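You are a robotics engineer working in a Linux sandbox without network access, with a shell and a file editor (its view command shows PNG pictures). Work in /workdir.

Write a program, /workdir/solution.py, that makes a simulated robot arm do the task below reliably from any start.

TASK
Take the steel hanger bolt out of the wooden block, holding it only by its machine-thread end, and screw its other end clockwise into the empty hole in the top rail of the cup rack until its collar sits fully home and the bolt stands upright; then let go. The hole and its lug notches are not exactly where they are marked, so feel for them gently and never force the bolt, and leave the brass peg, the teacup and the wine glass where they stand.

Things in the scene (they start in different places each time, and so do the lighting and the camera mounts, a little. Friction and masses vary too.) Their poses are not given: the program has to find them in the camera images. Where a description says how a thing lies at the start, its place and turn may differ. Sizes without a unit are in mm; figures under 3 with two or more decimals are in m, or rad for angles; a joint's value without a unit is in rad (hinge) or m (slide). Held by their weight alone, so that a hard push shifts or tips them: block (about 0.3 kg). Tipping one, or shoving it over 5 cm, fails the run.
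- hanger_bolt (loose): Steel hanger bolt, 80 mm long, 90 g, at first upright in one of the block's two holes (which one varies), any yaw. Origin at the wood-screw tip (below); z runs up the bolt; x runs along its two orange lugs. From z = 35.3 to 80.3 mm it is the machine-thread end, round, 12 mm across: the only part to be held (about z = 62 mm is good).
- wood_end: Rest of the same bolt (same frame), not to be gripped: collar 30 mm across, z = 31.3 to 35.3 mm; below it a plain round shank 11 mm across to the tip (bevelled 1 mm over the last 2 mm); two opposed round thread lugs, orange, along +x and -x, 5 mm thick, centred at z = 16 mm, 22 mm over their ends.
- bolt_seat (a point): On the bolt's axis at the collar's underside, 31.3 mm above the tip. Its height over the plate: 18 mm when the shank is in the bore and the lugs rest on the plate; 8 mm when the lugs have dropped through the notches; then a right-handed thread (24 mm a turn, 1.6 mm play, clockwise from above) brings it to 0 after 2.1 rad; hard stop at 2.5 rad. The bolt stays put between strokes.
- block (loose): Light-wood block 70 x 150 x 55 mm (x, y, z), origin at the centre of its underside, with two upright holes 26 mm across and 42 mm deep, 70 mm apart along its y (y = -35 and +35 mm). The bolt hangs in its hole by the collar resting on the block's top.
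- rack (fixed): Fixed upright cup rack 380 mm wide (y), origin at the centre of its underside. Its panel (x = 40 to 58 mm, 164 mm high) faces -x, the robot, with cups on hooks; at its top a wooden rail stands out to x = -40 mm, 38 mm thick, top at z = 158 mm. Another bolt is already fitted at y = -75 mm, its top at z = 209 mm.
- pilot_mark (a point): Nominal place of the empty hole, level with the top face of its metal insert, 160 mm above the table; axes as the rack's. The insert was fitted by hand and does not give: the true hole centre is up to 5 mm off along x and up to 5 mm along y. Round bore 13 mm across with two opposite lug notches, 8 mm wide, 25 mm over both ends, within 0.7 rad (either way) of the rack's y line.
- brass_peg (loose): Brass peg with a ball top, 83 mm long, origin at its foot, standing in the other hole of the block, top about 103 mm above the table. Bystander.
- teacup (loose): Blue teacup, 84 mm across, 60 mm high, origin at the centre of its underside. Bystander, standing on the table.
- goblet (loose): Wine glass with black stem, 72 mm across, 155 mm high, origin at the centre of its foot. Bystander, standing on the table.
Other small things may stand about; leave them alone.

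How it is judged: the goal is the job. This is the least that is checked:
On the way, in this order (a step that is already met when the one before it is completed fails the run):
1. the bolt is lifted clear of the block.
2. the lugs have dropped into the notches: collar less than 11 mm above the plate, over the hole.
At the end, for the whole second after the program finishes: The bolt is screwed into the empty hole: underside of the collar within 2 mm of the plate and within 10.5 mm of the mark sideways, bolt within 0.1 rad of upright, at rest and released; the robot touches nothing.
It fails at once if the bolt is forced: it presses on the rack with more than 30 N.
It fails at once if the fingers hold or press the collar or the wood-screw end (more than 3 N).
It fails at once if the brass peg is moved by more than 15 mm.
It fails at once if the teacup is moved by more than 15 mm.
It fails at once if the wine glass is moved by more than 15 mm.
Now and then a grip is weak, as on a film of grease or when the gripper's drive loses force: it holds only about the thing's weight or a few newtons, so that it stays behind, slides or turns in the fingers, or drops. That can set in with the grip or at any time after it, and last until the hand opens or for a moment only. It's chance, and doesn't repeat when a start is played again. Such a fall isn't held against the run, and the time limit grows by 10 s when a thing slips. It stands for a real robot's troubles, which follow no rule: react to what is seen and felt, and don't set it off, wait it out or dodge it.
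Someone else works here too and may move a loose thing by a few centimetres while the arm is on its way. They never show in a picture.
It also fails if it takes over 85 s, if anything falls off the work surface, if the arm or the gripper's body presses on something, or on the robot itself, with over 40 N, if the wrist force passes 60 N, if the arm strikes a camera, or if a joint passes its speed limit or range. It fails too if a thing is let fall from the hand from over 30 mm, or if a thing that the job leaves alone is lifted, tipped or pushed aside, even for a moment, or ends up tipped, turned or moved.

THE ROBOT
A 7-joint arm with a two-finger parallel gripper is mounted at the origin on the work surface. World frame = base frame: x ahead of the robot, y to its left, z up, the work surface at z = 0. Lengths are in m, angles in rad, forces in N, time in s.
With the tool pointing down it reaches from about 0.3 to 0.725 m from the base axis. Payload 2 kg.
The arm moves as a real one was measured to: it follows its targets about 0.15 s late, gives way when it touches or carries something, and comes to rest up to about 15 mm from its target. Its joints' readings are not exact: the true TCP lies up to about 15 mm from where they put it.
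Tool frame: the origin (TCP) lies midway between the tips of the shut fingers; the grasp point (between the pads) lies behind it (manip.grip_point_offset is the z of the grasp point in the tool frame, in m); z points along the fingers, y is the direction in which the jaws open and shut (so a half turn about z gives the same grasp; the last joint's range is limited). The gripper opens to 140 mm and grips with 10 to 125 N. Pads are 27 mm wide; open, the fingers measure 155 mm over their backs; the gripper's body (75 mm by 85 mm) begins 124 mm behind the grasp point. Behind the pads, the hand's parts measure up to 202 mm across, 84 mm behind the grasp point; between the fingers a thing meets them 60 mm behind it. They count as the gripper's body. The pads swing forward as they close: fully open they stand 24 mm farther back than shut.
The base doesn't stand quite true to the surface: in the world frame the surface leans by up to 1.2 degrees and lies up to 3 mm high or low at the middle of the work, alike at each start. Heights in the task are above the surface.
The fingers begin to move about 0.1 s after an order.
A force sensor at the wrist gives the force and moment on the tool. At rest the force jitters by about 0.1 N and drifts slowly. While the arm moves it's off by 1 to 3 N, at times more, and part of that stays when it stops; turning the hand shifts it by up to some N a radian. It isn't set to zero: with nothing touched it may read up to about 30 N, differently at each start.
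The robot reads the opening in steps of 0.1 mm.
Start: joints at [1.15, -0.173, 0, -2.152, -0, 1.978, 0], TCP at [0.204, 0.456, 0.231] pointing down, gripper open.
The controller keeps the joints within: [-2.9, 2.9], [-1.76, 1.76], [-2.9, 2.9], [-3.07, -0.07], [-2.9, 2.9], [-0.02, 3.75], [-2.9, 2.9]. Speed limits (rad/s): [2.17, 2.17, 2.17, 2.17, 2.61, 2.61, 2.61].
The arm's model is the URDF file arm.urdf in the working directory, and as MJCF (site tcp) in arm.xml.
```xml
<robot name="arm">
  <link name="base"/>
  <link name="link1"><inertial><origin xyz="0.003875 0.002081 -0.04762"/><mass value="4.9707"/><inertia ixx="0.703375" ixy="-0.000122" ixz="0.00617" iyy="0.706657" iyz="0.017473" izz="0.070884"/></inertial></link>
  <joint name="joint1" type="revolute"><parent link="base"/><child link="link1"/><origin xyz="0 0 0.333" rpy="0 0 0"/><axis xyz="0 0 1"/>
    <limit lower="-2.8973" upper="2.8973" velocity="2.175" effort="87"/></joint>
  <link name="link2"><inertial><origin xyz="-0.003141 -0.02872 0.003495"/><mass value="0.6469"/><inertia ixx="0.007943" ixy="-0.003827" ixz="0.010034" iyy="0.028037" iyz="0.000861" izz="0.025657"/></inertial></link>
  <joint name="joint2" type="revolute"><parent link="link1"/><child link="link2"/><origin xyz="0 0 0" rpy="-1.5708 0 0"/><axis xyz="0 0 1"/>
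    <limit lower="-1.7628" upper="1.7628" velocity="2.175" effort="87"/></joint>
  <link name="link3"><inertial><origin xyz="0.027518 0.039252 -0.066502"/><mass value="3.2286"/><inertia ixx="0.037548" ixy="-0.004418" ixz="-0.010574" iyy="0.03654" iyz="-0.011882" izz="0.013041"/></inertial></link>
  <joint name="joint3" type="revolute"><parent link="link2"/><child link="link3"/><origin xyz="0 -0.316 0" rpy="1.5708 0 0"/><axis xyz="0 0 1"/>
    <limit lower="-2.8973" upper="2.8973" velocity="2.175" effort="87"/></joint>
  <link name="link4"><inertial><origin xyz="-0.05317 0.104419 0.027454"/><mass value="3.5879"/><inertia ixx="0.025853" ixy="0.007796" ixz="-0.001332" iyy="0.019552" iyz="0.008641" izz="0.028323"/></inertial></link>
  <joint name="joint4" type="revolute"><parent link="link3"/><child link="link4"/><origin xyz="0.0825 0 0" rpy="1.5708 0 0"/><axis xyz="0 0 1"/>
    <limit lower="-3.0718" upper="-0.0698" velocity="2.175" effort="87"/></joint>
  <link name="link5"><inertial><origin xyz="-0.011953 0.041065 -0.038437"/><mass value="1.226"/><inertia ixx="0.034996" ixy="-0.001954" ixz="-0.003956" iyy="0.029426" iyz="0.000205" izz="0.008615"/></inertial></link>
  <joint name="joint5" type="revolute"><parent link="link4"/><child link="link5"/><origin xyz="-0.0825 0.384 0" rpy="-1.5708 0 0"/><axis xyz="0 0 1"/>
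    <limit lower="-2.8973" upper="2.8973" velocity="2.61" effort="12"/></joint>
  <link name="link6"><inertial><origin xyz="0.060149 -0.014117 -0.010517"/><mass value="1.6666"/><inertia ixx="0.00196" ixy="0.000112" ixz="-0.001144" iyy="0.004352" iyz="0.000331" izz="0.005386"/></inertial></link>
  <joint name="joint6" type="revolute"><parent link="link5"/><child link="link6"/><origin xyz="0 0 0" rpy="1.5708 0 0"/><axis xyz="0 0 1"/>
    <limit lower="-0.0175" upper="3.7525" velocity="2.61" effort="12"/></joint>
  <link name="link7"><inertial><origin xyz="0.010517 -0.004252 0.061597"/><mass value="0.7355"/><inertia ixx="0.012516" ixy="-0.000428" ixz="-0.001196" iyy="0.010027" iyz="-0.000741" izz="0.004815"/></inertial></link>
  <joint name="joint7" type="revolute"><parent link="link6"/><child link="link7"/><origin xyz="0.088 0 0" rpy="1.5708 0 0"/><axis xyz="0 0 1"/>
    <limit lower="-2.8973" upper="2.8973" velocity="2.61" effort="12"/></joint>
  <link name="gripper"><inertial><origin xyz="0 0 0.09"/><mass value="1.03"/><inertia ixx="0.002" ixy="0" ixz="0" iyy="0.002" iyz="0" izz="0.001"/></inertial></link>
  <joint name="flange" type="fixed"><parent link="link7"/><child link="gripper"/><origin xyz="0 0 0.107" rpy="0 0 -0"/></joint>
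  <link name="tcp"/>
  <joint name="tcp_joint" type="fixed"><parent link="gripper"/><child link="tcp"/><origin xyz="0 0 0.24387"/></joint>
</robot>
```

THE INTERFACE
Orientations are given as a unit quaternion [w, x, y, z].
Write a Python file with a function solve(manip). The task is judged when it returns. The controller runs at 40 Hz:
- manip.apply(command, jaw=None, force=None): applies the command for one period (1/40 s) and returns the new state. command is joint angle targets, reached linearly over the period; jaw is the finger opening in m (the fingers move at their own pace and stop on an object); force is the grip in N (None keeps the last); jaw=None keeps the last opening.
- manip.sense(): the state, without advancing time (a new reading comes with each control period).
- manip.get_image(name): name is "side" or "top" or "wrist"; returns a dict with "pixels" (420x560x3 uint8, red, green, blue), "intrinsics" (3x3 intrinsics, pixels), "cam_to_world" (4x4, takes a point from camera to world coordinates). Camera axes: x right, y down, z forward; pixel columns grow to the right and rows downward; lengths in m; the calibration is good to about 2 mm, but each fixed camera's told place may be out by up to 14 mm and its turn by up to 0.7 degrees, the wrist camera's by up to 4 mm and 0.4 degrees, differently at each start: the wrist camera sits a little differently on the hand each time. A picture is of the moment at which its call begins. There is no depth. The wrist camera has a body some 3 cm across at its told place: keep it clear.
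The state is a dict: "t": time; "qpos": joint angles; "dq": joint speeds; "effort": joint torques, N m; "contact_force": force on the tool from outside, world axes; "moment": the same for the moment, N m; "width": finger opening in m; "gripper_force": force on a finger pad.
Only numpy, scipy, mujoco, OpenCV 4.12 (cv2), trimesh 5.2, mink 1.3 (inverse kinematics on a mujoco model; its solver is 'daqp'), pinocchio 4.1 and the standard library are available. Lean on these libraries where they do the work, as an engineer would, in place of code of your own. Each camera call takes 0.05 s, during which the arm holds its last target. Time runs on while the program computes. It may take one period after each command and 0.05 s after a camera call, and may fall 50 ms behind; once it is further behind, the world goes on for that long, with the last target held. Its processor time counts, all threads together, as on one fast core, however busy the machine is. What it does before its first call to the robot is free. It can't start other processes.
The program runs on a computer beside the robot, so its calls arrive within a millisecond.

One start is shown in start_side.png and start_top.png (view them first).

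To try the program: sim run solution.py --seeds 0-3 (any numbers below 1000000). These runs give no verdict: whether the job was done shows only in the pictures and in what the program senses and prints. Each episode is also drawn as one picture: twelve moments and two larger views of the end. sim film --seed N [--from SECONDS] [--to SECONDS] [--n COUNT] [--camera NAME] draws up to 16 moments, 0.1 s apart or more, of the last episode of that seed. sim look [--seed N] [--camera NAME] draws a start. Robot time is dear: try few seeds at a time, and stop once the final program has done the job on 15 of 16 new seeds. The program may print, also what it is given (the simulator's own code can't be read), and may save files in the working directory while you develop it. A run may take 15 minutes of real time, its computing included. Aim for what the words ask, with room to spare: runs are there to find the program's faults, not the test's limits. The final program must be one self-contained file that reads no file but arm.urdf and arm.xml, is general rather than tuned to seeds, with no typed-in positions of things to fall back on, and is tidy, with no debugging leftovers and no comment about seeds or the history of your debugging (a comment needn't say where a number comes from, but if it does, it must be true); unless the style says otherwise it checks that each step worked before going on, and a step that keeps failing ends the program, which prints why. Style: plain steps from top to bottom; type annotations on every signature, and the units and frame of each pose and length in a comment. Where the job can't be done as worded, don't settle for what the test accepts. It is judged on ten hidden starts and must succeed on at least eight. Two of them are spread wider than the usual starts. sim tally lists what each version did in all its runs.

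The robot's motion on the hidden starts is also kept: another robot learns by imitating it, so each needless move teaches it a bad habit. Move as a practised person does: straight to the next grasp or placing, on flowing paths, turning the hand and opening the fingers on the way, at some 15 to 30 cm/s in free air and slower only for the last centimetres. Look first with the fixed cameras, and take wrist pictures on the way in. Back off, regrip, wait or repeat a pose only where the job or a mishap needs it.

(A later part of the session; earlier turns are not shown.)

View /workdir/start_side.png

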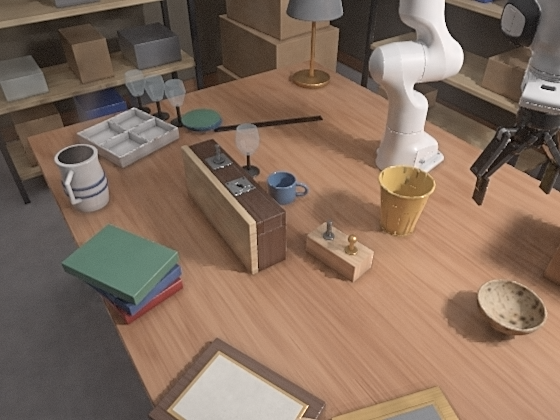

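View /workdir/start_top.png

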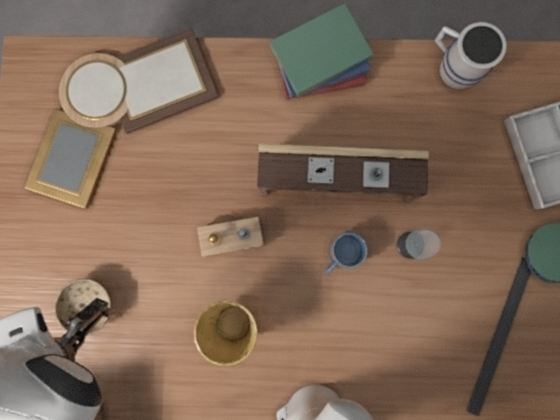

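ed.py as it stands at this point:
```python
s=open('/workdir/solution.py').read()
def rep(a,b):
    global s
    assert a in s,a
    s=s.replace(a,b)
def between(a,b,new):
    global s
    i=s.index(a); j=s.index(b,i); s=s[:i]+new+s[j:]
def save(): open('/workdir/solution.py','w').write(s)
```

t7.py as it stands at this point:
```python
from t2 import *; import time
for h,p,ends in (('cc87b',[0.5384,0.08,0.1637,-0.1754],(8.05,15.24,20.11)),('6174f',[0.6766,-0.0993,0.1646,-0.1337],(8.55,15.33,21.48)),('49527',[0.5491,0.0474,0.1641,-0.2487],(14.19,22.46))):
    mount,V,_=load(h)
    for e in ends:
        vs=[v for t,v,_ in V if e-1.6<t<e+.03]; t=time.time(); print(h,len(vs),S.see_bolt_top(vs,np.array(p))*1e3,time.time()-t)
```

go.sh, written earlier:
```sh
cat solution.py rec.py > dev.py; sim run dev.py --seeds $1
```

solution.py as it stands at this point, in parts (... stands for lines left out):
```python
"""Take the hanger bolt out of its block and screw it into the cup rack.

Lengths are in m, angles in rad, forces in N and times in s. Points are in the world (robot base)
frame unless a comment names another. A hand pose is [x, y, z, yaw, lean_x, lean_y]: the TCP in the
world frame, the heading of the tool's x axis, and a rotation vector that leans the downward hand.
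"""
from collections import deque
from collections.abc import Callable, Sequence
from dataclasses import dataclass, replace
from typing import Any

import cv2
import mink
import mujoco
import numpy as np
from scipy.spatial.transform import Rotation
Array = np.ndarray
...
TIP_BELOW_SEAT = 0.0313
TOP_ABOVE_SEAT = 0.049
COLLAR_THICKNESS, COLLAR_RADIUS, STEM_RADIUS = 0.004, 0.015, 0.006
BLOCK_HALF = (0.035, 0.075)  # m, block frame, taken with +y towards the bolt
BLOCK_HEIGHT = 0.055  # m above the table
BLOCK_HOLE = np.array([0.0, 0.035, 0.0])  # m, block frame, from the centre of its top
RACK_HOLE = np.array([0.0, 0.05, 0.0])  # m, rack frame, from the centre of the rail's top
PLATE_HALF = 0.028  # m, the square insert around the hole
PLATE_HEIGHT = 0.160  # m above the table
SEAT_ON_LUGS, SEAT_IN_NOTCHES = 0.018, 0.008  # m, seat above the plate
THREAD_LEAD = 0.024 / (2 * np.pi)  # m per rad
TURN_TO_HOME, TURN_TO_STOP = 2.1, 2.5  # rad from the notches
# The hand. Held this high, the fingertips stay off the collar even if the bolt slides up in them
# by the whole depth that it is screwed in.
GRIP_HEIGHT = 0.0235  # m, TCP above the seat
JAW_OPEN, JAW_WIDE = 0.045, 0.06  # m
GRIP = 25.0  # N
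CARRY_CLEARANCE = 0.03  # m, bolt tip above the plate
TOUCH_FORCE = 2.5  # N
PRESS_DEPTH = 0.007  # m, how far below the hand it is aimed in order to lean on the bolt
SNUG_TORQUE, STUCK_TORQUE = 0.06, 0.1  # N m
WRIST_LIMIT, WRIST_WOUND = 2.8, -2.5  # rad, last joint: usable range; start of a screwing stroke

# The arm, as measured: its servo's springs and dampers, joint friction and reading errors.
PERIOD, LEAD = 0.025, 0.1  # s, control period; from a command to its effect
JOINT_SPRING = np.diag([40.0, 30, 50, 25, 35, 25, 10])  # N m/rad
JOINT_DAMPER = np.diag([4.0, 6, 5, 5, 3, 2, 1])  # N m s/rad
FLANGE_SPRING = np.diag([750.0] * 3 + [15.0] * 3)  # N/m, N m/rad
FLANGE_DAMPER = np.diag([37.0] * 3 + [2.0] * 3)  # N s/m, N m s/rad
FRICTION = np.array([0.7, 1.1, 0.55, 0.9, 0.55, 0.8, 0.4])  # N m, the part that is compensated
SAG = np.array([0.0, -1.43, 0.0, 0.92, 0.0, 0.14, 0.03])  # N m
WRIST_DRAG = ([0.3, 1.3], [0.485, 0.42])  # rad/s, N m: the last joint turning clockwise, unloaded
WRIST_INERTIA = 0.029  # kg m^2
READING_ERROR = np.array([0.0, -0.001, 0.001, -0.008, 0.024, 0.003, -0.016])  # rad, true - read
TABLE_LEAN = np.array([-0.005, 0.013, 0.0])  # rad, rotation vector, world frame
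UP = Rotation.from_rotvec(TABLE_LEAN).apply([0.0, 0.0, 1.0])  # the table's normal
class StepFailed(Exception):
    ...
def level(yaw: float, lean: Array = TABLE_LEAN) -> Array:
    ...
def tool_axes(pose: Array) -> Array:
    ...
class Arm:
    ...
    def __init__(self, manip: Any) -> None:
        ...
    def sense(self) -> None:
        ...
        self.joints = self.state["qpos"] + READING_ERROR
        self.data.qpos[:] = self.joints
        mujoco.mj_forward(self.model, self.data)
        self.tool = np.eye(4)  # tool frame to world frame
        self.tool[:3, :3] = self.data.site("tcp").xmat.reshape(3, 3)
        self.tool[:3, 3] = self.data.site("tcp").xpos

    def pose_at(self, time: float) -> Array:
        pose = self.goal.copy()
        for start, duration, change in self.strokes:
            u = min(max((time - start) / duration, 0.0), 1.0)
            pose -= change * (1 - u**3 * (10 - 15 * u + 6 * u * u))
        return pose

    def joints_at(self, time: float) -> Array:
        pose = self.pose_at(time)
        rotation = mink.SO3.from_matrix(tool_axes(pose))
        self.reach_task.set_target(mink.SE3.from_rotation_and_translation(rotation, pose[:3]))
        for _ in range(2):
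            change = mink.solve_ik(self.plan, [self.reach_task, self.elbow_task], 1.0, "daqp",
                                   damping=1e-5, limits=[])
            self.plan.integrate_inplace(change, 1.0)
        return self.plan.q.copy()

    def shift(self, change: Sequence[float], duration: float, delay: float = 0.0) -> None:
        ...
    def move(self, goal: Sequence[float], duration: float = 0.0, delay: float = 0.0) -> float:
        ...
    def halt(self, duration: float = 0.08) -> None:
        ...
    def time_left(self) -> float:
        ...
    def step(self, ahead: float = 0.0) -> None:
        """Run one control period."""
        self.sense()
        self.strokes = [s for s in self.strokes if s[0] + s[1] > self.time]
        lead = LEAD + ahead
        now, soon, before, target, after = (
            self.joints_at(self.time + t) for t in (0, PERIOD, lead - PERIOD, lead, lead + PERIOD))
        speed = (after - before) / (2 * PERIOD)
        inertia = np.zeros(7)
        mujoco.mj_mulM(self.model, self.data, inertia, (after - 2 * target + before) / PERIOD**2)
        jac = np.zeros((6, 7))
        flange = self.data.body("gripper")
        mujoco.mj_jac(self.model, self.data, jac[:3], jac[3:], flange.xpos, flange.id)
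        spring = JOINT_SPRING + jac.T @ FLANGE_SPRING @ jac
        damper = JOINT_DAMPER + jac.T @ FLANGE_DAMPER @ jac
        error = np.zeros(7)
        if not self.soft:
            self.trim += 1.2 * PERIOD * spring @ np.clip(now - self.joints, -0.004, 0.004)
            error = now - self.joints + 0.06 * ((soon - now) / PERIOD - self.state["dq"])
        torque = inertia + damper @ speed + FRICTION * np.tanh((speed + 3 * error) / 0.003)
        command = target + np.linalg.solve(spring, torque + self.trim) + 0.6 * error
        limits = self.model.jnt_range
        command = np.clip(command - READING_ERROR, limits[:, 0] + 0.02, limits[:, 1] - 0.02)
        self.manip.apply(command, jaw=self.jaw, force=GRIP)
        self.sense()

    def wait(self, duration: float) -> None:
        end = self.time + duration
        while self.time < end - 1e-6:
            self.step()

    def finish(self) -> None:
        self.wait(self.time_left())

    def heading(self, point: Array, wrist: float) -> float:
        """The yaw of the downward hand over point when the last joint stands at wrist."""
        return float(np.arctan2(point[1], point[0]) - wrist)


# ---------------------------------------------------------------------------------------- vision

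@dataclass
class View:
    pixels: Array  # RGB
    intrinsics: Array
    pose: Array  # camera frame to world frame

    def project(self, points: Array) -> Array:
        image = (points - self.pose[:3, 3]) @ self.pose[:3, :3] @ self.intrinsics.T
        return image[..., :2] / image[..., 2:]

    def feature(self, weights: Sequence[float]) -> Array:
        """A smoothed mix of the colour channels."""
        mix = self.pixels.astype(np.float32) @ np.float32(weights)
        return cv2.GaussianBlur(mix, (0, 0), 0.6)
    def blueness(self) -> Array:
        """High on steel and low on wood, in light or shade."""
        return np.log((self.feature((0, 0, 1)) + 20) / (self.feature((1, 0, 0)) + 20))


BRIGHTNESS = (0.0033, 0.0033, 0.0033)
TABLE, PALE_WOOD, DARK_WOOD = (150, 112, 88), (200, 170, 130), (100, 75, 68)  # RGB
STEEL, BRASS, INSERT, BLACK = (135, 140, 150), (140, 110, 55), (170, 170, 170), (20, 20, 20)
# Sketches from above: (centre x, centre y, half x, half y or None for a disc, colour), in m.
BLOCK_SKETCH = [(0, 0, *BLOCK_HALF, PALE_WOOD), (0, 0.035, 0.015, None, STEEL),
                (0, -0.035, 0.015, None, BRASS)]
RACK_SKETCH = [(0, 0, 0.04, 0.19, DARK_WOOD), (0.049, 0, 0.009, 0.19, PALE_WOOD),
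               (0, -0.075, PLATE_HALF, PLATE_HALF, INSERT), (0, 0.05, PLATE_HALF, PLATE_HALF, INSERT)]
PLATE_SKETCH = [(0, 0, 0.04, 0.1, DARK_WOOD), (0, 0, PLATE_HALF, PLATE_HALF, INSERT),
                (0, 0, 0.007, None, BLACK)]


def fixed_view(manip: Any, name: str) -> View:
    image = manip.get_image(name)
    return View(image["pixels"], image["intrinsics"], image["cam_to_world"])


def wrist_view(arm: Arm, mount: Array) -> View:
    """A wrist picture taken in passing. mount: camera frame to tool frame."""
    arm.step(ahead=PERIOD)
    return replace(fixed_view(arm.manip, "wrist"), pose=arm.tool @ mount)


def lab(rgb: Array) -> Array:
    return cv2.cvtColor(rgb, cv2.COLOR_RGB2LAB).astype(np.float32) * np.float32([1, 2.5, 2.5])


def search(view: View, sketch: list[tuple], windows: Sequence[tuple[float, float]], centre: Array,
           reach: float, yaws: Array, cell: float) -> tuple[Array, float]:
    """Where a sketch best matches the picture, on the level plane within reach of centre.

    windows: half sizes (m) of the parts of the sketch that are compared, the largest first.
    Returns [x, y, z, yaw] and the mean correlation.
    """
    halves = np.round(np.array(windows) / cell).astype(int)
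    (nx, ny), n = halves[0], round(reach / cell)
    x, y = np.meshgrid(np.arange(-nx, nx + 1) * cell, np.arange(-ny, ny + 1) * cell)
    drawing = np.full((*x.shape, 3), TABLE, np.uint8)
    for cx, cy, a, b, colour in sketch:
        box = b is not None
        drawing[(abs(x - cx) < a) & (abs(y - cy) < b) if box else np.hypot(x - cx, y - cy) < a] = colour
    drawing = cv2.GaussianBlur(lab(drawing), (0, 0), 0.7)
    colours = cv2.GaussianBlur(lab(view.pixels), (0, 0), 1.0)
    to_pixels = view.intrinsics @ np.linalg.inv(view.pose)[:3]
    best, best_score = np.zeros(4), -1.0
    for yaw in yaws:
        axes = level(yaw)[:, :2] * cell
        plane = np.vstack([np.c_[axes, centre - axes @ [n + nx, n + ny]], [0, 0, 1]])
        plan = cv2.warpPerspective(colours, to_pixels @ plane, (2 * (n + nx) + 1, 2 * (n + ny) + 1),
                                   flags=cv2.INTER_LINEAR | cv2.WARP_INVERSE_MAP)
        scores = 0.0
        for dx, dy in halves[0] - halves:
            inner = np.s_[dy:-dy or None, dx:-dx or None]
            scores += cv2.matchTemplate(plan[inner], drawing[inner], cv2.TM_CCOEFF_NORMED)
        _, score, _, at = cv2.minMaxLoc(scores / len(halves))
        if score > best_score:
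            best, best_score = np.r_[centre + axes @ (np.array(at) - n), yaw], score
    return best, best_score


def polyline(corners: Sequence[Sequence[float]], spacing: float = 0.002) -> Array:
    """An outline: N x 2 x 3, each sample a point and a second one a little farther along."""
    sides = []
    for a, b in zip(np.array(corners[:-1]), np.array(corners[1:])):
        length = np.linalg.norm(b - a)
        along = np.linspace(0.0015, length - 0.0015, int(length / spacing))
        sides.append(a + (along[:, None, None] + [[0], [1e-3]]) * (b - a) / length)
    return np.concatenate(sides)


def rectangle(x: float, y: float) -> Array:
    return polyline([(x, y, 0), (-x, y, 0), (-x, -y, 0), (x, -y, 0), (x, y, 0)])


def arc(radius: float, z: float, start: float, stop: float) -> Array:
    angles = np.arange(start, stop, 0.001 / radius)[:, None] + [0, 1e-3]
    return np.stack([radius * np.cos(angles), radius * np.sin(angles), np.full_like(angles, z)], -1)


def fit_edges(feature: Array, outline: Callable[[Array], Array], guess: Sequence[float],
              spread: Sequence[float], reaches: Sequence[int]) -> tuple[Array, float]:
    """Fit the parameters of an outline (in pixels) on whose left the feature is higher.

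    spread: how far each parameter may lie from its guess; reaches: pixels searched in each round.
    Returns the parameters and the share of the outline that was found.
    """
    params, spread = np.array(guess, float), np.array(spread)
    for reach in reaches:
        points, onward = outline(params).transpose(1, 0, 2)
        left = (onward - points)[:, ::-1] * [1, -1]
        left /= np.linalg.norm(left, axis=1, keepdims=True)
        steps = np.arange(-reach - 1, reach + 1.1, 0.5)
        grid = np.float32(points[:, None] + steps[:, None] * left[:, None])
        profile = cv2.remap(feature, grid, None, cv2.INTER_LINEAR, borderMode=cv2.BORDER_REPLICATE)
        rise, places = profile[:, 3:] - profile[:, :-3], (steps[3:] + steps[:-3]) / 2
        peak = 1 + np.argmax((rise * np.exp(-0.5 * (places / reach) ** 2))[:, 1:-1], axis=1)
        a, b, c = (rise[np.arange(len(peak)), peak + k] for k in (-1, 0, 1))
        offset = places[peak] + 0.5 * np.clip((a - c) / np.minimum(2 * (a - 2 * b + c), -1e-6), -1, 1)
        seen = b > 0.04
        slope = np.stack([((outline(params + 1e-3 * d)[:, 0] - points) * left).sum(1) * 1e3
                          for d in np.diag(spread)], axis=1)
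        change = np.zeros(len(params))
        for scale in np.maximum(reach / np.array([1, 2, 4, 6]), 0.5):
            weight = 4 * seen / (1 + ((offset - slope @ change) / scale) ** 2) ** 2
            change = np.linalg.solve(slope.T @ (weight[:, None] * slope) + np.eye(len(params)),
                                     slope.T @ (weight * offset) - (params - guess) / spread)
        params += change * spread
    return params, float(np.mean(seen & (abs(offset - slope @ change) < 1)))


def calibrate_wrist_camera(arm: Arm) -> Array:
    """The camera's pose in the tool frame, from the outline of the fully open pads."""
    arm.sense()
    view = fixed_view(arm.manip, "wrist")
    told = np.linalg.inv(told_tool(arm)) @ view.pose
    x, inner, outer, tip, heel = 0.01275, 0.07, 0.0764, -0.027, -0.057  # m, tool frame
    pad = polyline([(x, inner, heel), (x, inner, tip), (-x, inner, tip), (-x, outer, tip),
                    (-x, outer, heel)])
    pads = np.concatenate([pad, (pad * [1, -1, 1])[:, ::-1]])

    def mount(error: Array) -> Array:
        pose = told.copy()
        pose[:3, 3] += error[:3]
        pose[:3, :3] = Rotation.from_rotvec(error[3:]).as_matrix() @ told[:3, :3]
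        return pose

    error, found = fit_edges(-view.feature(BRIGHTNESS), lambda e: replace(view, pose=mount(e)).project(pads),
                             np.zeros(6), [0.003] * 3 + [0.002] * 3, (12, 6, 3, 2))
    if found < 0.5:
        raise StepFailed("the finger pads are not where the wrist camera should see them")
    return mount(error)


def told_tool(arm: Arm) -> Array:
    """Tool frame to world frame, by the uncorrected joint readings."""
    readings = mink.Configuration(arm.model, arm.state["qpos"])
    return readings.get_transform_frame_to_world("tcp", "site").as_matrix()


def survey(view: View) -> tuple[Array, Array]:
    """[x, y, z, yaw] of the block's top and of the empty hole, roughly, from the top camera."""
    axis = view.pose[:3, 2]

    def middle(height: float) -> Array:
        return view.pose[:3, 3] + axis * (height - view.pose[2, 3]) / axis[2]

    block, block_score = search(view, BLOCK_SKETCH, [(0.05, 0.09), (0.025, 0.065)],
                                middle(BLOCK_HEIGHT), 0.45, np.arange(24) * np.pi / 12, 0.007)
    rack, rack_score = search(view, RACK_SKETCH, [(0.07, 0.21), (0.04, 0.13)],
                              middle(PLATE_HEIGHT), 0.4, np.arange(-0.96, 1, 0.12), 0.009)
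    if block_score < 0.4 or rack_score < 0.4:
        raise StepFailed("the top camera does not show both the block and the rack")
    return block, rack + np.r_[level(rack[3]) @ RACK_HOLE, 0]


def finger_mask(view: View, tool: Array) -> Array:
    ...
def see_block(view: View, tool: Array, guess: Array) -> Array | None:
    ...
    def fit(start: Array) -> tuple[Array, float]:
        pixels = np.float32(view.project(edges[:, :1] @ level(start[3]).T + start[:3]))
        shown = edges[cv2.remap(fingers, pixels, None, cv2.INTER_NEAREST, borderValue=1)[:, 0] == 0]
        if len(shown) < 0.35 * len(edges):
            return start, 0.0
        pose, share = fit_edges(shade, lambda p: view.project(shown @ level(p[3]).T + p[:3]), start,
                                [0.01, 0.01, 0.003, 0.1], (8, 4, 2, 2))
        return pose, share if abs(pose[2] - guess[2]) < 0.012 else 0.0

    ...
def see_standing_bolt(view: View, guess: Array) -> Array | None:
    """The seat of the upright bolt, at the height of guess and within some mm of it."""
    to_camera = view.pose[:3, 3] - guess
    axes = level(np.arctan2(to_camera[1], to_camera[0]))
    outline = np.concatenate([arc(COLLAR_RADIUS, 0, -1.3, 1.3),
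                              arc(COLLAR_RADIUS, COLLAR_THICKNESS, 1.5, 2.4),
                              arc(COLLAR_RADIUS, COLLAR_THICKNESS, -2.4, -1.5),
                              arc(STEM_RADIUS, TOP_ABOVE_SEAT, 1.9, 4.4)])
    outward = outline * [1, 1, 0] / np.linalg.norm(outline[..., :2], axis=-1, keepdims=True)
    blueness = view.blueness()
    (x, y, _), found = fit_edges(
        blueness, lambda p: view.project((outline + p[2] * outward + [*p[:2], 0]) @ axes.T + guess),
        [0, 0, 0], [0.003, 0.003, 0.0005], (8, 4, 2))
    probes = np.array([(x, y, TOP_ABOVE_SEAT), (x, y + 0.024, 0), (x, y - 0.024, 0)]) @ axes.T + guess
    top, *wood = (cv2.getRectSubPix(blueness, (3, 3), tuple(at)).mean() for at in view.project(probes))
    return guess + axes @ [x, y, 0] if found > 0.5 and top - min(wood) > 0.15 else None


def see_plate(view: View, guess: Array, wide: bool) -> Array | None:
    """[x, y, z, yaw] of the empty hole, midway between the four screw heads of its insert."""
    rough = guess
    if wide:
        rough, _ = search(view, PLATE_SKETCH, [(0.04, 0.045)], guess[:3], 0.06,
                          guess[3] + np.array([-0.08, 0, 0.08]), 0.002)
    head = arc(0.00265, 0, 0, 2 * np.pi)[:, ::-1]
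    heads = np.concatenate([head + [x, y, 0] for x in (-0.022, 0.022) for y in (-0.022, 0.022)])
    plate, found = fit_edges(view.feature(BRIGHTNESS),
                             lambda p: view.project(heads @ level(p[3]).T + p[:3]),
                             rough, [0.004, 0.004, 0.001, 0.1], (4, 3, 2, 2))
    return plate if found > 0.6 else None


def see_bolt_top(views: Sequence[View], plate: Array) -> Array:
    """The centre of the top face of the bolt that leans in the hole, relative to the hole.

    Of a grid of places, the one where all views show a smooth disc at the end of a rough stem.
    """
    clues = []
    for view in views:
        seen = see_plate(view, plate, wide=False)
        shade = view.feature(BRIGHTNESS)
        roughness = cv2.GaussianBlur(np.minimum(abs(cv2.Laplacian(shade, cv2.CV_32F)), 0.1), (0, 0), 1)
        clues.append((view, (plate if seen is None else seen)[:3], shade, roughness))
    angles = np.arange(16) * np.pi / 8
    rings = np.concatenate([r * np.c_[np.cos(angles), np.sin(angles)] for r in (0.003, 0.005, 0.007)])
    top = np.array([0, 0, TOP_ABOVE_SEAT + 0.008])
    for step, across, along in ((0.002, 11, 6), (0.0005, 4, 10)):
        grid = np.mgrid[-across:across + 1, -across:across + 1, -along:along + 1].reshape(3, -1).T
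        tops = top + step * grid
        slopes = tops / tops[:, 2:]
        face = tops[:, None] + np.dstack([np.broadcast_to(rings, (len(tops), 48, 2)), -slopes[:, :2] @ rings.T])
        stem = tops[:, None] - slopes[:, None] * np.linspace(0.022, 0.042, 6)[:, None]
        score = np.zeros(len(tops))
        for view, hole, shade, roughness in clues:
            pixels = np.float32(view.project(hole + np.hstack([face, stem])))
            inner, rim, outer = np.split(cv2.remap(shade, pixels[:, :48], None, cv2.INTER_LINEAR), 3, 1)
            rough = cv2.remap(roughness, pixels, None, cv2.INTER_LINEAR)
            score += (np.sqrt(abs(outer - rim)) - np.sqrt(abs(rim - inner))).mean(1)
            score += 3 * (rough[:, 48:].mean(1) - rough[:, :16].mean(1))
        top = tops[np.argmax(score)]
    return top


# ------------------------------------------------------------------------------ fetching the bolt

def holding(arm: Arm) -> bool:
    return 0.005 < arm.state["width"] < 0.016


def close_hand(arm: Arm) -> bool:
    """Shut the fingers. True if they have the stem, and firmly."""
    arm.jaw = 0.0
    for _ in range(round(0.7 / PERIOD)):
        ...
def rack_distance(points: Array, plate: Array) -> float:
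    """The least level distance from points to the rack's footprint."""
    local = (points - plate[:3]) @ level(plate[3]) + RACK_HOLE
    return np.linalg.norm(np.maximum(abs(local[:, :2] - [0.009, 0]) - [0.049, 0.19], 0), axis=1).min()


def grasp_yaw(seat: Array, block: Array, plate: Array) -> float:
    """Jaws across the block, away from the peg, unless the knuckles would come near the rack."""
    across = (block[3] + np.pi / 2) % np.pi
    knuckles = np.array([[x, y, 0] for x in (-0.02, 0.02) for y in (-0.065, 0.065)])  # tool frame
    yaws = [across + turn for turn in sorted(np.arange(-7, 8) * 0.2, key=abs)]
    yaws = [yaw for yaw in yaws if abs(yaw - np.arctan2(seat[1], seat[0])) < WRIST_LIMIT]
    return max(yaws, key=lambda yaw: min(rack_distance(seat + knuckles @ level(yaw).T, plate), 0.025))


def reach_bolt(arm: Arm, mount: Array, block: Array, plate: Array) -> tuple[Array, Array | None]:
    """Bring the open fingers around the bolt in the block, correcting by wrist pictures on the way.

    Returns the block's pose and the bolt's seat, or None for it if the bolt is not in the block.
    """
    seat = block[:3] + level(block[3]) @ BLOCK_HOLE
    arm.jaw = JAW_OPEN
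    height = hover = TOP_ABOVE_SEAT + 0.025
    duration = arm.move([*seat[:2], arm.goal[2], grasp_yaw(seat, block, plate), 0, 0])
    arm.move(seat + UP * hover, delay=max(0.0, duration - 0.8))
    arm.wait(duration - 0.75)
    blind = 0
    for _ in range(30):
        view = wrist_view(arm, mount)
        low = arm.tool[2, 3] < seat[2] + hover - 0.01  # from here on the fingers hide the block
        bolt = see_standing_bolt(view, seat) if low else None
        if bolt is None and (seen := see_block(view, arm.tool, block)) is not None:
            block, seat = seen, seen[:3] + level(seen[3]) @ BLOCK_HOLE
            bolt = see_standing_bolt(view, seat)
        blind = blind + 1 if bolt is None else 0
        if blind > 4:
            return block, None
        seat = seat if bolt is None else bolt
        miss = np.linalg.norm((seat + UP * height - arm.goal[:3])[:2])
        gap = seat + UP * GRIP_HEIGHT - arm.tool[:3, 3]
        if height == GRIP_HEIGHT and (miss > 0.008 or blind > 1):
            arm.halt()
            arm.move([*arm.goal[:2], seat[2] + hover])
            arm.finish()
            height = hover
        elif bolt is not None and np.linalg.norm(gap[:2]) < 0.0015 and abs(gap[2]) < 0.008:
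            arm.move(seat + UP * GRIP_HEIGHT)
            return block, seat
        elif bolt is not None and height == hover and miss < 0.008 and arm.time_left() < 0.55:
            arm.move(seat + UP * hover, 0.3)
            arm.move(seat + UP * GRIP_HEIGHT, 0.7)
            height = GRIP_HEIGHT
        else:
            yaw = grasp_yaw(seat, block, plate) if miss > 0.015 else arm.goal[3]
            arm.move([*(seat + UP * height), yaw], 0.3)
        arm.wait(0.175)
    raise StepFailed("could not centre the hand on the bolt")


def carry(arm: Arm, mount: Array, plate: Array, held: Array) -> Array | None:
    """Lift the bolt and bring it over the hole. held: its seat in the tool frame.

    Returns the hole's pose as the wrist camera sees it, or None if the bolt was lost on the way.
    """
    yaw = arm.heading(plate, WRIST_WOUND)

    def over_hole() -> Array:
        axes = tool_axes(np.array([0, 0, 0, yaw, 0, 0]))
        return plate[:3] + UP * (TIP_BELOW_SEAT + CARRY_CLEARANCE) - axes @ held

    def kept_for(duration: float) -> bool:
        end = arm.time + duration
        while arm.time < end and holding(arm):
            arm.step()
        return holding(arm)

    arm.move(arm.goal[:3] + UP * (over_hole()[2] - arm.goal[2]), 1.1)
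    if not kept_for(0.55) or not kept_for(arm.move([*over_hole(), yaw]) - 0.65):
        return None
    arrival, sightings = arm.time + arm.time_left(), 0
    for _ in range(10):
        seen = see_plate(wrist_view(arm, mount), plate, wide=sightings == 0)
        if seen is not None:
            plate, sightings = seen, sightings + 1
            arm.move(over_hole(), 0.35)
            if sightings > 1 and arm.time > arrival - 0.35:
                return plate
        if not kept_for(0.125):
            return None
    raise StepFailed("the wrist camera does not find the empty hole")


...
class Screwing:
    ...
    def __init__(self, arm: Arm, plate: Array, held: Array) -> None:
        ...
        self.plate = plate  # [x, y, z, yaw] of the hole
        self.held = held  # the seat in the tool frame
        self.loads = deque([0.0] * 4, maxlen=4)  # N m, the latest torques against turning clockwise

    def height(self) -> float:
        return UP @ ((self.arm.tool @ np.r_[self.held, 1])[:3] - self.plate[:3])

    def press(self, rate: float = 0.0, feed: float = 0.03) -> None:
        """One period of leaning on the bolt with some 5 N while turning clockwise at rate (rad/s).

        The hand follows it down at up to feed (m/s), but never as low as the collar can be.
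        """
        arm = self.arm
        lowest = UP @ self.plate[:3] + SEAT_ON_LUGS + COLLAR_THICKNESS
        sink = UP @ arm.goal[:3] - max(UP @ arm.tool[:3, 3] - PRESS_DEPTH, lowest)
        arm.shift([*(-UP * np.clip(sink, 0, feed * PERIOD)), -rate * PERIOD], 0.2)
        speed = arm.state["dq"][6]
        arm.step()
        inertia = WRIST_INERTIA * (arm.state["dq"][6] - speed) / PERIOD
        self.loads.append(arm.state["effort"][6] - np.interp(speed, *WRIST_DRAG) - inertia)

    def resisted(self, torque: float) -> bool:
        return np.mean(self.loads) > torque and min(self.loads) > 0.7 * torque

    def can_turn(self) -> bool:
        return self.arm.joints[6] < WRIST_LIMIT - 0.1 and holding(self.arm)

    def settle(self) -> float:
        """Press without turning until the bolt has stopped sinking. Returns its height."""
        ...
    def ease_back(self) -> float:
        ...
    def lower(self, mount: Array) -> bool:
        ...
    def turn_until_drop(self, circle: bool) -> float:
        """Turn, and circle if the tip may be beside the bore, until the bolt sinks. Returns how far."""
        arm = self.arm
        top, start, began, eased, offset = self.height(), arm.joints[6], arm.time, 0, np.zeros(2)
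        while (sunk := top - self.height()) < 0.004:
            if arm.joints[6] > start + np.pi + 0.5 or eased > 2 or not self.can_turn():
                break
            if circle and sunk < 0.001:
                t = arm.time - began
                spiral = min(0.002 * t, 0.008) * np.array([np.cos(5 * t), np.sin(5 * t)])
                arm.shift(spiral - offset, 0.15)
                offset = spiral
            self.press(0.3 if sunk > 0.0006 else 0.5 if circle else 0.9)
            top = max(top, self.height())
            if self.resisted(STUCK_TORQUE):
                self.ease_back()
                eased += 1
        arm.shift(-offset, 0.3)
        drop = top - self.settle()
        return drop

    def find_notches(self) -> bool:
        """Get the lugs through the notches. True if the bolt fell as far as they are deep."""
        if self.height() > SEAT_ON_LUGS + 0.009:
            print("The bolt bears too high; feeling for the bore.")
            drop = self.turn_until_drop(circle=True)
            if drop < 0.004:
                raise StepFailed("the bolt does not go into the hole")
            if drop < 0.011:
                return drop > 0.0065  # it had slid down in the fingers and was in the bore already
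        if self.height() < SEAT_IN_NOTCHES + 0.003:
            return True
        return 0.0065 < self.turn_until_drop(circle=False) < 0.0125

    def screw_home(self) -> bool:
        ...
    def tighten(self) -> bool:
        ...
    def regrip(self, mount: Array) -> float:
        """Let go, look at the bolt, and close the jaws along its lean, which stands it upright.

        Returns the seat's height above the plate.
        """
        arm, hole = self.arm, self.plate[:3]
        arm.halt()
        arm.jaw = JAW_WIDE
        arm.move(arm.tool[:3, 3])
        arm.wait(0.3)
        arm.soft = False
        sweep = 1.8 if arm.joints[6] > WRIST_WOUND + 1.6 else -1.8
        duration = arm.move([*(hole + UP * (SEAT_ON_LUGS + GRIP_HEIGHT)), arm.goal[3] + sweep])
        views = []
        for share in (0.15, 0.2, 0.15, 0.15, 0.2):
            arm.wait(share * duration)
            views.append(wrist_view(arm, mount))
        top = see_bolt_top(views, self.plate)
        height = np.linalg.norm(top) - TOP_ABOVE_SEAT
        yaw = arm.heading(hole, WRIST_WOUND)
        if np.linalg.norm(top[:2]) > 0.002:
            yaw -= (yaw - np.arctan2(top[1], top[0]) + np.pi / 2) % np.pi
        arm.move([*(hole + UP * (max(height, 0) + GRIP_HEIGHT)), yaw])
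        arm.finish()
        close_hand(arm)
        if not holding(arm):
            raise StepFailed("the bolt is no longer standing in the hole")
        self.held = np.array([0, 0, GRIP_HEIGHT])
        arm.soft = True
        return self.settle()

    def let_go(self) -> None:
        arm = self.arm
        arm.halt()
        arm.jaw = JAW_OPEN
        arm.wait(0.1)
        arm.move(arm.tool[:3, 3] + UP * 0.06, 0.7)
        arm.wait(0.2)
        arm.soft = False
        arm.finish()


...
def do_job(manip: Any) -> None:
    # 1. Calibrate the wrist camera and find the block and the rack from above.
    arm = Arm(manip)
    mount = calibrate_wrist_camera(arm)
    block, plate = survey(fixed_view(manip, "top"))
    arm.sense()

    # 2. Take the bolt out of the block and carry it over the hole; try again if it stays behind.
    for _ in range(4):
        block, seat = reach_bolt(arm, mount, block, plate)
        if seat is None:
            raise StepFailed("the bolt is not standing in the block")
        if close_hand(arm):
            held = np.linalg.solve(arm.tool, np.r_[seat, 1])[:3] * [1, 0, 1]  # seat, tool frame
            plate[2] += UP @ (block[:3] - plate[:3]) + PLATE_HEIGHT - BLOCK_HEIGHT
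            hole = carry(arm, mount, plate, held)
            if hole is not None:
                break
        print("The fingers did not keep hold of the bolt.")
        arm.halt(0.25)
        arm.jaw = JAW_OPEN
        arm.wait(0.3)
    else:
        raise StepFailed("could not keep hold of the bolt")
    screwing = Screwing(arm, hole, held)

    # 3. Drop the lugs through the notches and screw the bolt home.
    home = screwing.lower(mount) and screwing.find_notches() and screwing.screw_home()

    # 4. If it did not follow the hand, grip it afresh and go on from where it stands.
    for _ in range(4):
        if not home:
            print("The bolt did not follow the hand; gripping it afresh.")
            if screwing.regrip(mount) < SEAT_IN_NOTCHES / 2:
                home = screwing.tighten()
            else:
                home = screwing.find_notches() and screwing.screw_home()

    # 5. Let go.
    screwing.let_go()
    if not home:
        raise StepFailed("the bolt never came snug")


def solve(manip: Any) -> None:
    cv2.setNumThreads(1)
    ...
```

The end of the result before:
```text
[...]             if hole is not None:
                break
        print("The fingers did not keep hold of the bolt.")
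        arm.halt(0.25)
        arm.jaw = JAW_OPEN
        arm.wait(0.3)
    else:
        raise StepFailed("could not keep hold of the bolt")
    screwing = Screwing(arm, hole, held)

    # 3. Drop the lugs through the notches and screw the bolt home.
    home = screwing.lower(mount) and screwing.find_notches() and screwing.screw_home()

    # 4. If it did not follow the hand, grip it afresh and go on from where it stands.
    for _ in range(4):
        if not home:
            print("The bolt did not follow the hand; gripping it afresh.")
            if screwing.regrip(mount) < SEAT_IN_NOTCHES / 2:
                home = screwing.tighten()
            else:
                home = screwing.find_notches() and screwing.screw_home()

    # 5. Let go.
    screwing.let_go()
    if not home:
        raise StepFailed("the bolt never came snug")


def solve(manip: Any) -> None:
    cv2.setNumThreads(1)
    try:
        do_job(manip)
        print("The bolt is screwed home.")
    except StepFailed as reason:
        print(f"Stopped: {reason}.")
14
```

```bash
cd /workdir; python - <<'E'
from ed import *
rep("fixed_view","take_view")
rep('''def take_view(manip: Any, name: str) -> View:
''','''def take_view(manip: Any, name: str) -> View:
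    """A picture, with the camera's pose as it is told."""
''')
rep('''
    def heading(self, point: Array, wrist: float) -> float:
        """The yaw of the downward hand over point when the last joint stands at wrist."""
        return float(np.arctan2(point[1], point[0]) - wrist)
''','''

def wound_yaw(point: Array) -> float:
    """The yaw of the downward hand over point, wound back for the longest clockwise stroke."""
    return float(np.arctan2(point[1], point[0]) - WRIST_WOUND)
''')
rep("arm.heading(plate, WRIST_WOUND)","wound_yaw(plate)"); rep("arm.heading(hole, WRIST_WOUND)","wound_yaw(hole)")
rep("world frame, the heading of the tool's x axis, and a rotation vector that leans the downward hand.\n","""world frame, the heading of the tool's x axis, and a rotation vector that leans the downward hand.
`block` and `plate` are [x, y, z, yaw] in the world frame: the centre of the block's top, and the
centre of the empty hole at the top of its insert. `mount` (4x4) takes a point from the wrist
camera's frame to the tool frame.
""")
rep('''"""A wrist picture taken in passing. mount: camera frame to tool frame."""''','''"""A wrist picture taken in passing. The target is held meanwhile, so it is set ahead."""''')
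rep("PRESS_DEPTH = 0.007  # m, how far below the hand it is aimed in order to lean on the bolt\n","PRESS_DEPTH = 0.007  # m, the soft hand is aimed this far down to lean on the bolt\nPRESS_SPEED = 0.03  # m/s, the fastest that it follows the bolt down\n")
rep("def press(self, rate: float = 0.0, feed: float = 0.03)","def press(self, rate: float = 0.0)")
rep("The hand follows it down at up to feed (m/s), but never as low as the collar can be.","The hand follows it down, but is never aimed below the highest that the collar can be.")
rep("feed * PERIOD","PRESS_SPEED * PERIOD")
rep("def polyline(corners: Sequence[Sequence[float]], spacing: float = 0.002)","def polyline(corners: Sequence[Sequence[float]])")
rep("int(length / spacing)","int(length / 0.002)")
rep("def rectangle(x: float, y: float) -> Array:\n","def rectangle(x: float, y: float) -> Array:\n    \"\"\"An anticlockwise outline with half sizes x and y (m), in its own frame.\"\"\"\n")
rep("stop: float) -> Array:\n    angles","stop: float) -> Array:\n    \"\"\"An anticlockwise outline about the z axis of its own frame; radius and z in m.\"\"\"\n    angles")
rep("    def project(self, points: Array) -> Array:\n","    def project(self, points: Array) -> Array:\n        \"\"\"Pixel coordinates of world points.\"\"\"\n")
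rep("def lab(rgb: Array) -> Array:\n","def lab(rgb: Array) -> Array:\n    \"\"\"Lab colours, with hue weighted up against light and shade.\"\"\"\n")
rep("    def pose_at(self, time: float) -> Array:\n","    def pose_at(self, time: float) -> Array:\n        \"\"\"The planned hand pose.\"\"\"\n")
rep("    def joints_at(self, time: float) -> Array:\n","    def joints_at(self, time: float) -> Array:\n        \"\"\"The planned joint angles.\"\"\"\n")
rep('"""Run one control period."""','"""Run one control period: offset the target so that the servo gives the torque needed."""')
rep("               (0, -0.075, PLATE_HALF, PLATE_HALF, INSERT), (0, 0.05, PLATE_HALF, PLATE_HALF, INSERT)]","               (0, -0.075, PLATE_HALF, PLATE_HALF, INSERT),\n               (0, RACK_HOLE[1], PLATE_HALF, PLATE_HALF, INSERT)]")
rep("half y or None for a disc, colour), in m.","half y or None for a disc, colour),\n# in m in the thing's own frame.")
rep("""        box = b is not None
        drawing[(abs(x - cx) < a) & (abs(y - cy) < b) if box else np.hypot(x - cx, y - cy) < a] = colour
""","""        inside = np.hypot(x - cx, y - cy) < a if b is None else (abs(x - cx) < a) & (abs(y - cy) < b)
        drawing[inside] = colour
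""")
rep("        offset = places[peak] + 0.5 * np.clip((a - c) / np.minimum(2 * (a - 2 * b + c), -1e-6), -1, 1)\n","        curvature = np.minimum(a - 2 * b + c, -1e-6)\n        offset = places[peak] + 0.5 * np.clip((a - c) / (2 * curvature), -1, 1)\n")
between("def told_tool","def survey","")
rep("    told = np.linalg.inv(told_tool(arm)) @ view.pose\n","    readings = mink.Configuration(arm.model, arm.state[\"qpos\"])\n    told = readings.get_transform_frame_to_world(\"tcp\", \"site\").inverse().as_matrix() @ view.pose\n")
rep("""fit_edges(-view.feature(BRIGHTNESS), lambda e: replace(view, pose=mount(e)).project(pads),
""","""fit_edges(-view.feature(BRIGHTNESS),
                             lambda e: replace(view, pose=mount(e)).project(pads),
""")
rep("        shown = edges[cv2.remap(fingers, pixels, None, cv2.INTER_NEAREST, borderValue=1)[:, 0] == 0]\n","        hidden = cv2.remap(fingers, pixels, None, cv2.INTER_NEAREST, borderValue=1)\n        shown = edges[hidden[:, 0] == 0]\n")
rep("arc(STEM_RADIUS, TOP_ABOVE_SEAT, 1.9, 4.4)])","arc(STEM_RADIUS, TOP_ABOVE_SEAT, 1.9, 4.4)])  # bolt frame, from seat")
rep("""    probes = np.array([(x, y, TOP_ABOVE_SEAT), (x, y + 0.024, 0), (x, y - 0.024, 0)]) @ axes.T + guess
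    top, *wood = (cv2.getRectSubPix(blueness, (3, 3), tuple(at)).mean() for at in view.project(probes))
    return guess + axes @ [x, y, 0] if found""","""    seat = guess + axes @ [x, y, 0]
    probes = view.project(seat + [(0, 0, TOP_ABOVE_SEAT), (0, 0.024, 0), (0, -0.024, 0)] @ axes.T)
    top, *wood = (cv2.getRectSubPix(blueness, (3, 3), tuple(at)).mean() for at in probes)
    return seat if found""")
rep("    head = arc(0.00265, 0, 0, 2 * np.pi)[:, ::-1]\n","    head = arc(0.00265, 0, 0, 2 * np.pi)[:, ::-1]  # m, insert frame; reversed, as they are dark\n")
rep("        roughness = cv2.GaussianBlur(np.minimum(abs(cv2.Laplacian(shade, cv2.CV_32F)), 0.1), (0, 0), 1)\n","        detail = np.minimum(abs(cv2.Laplacian(shade, cv2.CV_32F)), 0.1)\n        roughness = cv2.GaussianBlur(detail, (0, 0), 1)\n")
rep("    rings = np.concatenate([r * np.c_[np.cos(angles), np.sin(angles)] for r in (0.003, 0.005, 0.007)])\n","    circle = np.c_[np.cos(angles), np.sin(angles)]\n    rings = np.concatenate([0.003 * circle, 0.005 * circle, 0.007 * circle])  # m, about the top\n")
rep("        face = tops[:, None] + np.dstack([np.broadcast_to(rings, (len(tops), 48, 2)), -slopes[:, :2] @ rings.T])\n","        face = tops[:, None] + np.pad(rings, ((0, 0), (0, 1)))\n        face[..., 2] -= slopes[:, :2] @ rings.T\n")
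rep("            inner, rim, outer = np.split(cv2.remap(shade, pixels[:, :48], None, cv2.INTER_LINEAR), 3, 1)\n","            shades = cv2.remap(shade, pixels[:, :len(rings)], None, cv2.INTER_LINEAR)\n            inner, rim, outer = np.split(shades, 3, axis=1)\n")
rep("rough[:, 48:].mean(1) - rough[:, :16].mean(1)","rough[:, len(rings):].mean(1) - rough[:, :len(circle)].mean(1)")
rep("def holding(arm: Arm) -> bool:\n","def holding(arm: Arm) -> bool:\n    \"\"\"Do the fingers stand about as far apart as the stem is thick?\"\"\"\n")
rep("""    return np.linalg.norm(np.maximum(abs(local[:, :2] - [0.009, 0]) - [0.049, 0.19], 0), axis=1).min()
""","""    outside = np.maximum(abs(local[:, :2] - [0.009, 0]) - [0.049, 0.19], 0)  # m, rack frame
    return np.linalg.norm(outside, axis=1).min()
""")
rep("""    return max(yaws, key=lambda yaw: min(rack_distance(seat + knuckles @ level(yaw).T, plate), 0.025))
""","""    room = [min(rack_distance(seat + knuckles @ level(yaw).T, plate), 0.025) for yaw in yaws]
    return yaws[np.argmax(room)]
""")
rep("    height = hover = TOP_ABOVE_SEAT + 0.025\n","    height = hover = TOP_ABOVE_SEAT + 0.025  # m, TCP above the seat\n")
rep("(miss > 0.008 or blind > 1):\n","(miss > 0.008 or blind > 1):\n            # The bolt has been moved: get above it before going sideways.\n")
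rep("abs(gap[2]) < 0.008:\n","abs(gap[2]) < 0.008:\n            # It is between the pads.\n")
rep("arm.time_left() < 0.55:\n","arm.time_left() < 0.55:\n            # The hand is on course: go on down without stopping above the bolt.\n")
rep('''"""Bring the open fingers around the bolt in the block, correcting by wrist pictures on the way.''','''"""Bring the open fingers around the bolt in the block, steering by wrist pictures on the way.''')
rep("    def resisted(self, torque: float) -> bool:\n","    def resisted(self, torque: float) -> bool:\n        \"\"\"Does the bolt hold against turning with more than torque (N m)?\"\"\"\n")
rep('''"""Turn, and circle if the tip may be beside the bore, until the bolt sinks. Returns how far."""''','''"""Turn until the bolt sinks, circling if it may be beside the bore. Returns how far."""''')
rep("        drop = top - self.settle()\n        return drop\n","        return top - self.settle()\n")
rep("""        if self.height() < SEAT_IN_NOTCHES + 0.003:
            return True
        return 0.0065 < self.turn_until_drop(circle=False) < 0.0125
""","""        if self.height() < SEAT_ON_LUGS - 0.002:
            self.settle()  # the lugs may be partly in the notches already
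        if self.height() < SEAT_IN_NOTCHES + 0.003:
            return True
        drop = self.turn_until_drop(circle=False)
        at_bottom = drop > 0.004 and abs(self.height() - SEAT_IN_NOTCHES) < 0.002
        return at_bottom or 0.0065 < drop < 0.0125
""")
rep("    def let_go(self) -> None:\n","    def let_go(self) -> None:\n        \"\"\"Open the fingers and rise clear of the bolt.\"\"\"\n")
rep("""        arm.wait(0.3)
    else:
""","""        arm.wait(0.3)
        if np.linalg.norm((arm.tool[:3, 3] - seat)[:2]) > 0.08:
            raise StepFailed("the bolt fell on the way, and a lying bolt cannot be fetched")
    else:
""")
rep("""        if not home:
            print("The bolt did not follow the hand; gripping it afresh.")
            if screwing.regrip(mount) < SEAT_IN_NOTCHES / 2:
                home = screwing.tighten()
            else:
                home = screwing.find_notches() and screwing.screw_home()
""","""        if home:
            break
        print("The bolt did not follow the hand; gripping it afresh.")
        if screwing.regrip(mount) < SEAT_IN_NOTCHES / 2:
            home = screwing.tighten()
        else:
            home = screwing.find_notches() and screwing.screw_home()
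""")
rep("""    screwing = Screwing(arm, hole, held)

    # 3. Drop the lugs through the notches and screw the bolt home.
""","""
    # 3. Lower it into the bore, drop the lugs through the notches and screw it home.
    screwing = Screwing(arm, hole, held)
""")
save()
E
awk 'length>101{print FILENAME":"FNR": "length}' solution.py; python t7.py 2>&1 | tail -8; sh go.sh 200-207 | grep -vE "drawn|printed" | tee v1.txt
```

```text
cc87b 5 [ 10.5 -12.5  62. ] 0.25505924224853516
cc87b 5 [ 1.   0.  47.5] 0.22243976593017578
cc87b 5 [ 0.5  1.  49.5] 0.20739078521728516
6174f 5 [ -5.5 -18.5  64.5] 0.2005760669708252
6174f 5 [ 0.5  1.5 50. ] 0.1906735897064209
6174f 5 [ 2.   0.5 51. ] 0.19076037406921387
49527 5 [ 0.5  1.  50.5] 0.18478941917419434
49527 5 [ 1.   1.5 48.5] 0.1895759105682373
seed 200: ran (12.84 s, 0.24 s of it while the program computed)
  peaks (forces smoothed over 0.04 s; joint_speed as a share of its limit): {'wrist_N': 7.42, 'joint_speed': 0.64}
    lower -> 1.0 t=5.9 h=16.9 dq=-0.05
    ease_back -> 0.015 t=6.9 h=15.0 dq=-0.10
    ease_back -> 0.0082 t=8.2 h=8.2 dq=-0.17
    turn_until_drop -> 0.0087 t=8.3 h=8.2 dq=-0.22
    screw_home -> 1.0 t=10.5 h=0.9 dq=2.32
    The bolt is screwed home.
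    id 9f738 end 11.4
seed 201: ran (22.12 s, 0.27 s of it while the program computed)
  peaks (forces smoothed over 0.04 s; joint_speed as a share of its limit): {'wrist_N': 6.7, 'joint_speed': 0.78}
    The fingers did not keep hold of the bolt.
    lower -> 1.0 t=8.0 h=17.4 dq=-0.03
    turn_until_drop -> 0.0054 t=12.2 h=12.0 dq=1.23
    The bolt did not follow the hand; gripping it afresh.
    regrip -> 0.0074 t=16.8 h=7.4 dq=-0.21
    screw_home -> 1.0 t=19.8 h=-0.1 dq=2.55
    The bolt is screwed home.
    id f3a72 end 20.7
    WEAK 2.86-3.01
seed 202: ran (14.31 s, 0.13 s of it while the program computed)
  peaks (forces smoothed over 0.04 s; joint_speed as a share of its limit): {'wrist_N': 6.8, 'joint_speed': 0.61}
    lower -> 1.0 t=6.1 h=18.7 dq=-0.04
    turn_until_drop -> 0.0098 t=9.4 h=8.9 dq=2.55
    screw_home -> 1.0 t=12.0 h=1.4 dq=2.46
    The bolt is screwed home.
    id 26e9a end 12.9
seed 203: ran (12.44 s, 0.19 s of it while the program computed)
  peaks (forces smoothed over 0.04 s; joint_speed as a share of its limit): {'wrist_N': 6.23, 'joint_speed': 0.7}
    lower -> 1.0 t=6.4 h=18.4 dq=-0.04
    turn_until_drop -> 0.0098 t=7.2 h=8.6 dq=0.42
    screw_home -> 1.0 t=10.1 h=1.1 dq=2.58
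    The bolt is screwed home.
    id 28e09 end 11.0
seed 204: ran (13.62 s, 0.14 s of it while the program computed)
  peaks (forces smoothed over 0.04 s; joint_speed as a share of its limit): {'wrist_N': 6.26, 'joint_speed': 0.71}
    lower -> 1.0 t=6.4 h=18.6 dq=-0.04
    turn_until_drop -> 0.0099 t=8.4 h=8.7 dq=1.40
    screw_home -> 1.0 t=11.3 h=1.3 dq=2.58
    The bolt is screwed home.
    id 2d432 end 12.2
seed 205: ran (14.06 s, 0.21 s of it while the program computed)
  peaks (forces smoothed over 0.04 s; joint_speed as a share of its limit): {'wrist_N': 6.3, 'joint_speed': 0.55}
    lower -> 1.0 t=6.3 h=17.9 dq=-0.03
    turn_until_drop -> 0.0099 t=8.9 h=8.0 dq=1.94
    screw_home -> 1.0 t=11.8 h=0.6 dq=2.57
    The bolt is screwed home.
    id 29d93 end 12.7
seed 206: ran (13.12 s, 0.3 s of it while the program computed)
  peaks (forces smoothed over 0.04 s; joint_speed as a share of its limit): {'wrist_N': 6.22, 'joint_speed': 0.51}
    lower -> 1.0 t=6.7 h=17.7 dq=-0.02
    turn_until_drop -> 0.0098 t=7.9 h=7.9 dq=0.72
    screw_home -> 1.0 t=10.8 h=0.6 dq=2.58
    The bolt is screwed home.
    id b1069 end 11.7
seed 207: ran (14.47 s, 0.17 s of it while the program computed)
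  peaks (forces smoothed over 0.04 s; joint_speed as a share of its limit): {'wrist_N': 6.67, 'joint_speed': 0.81}
    lower -> 1.0 t=6.5 h=17.9 dq=-0.01
    turn_until_drop -> 0.0098 t=9.3 h=8.2 dq=2.12
    screw_home -> 1.0 t=12.2 h=0.7 dq=2.57
    The bolt is screwed home.
    id 537eb end 13.1
8 run
```

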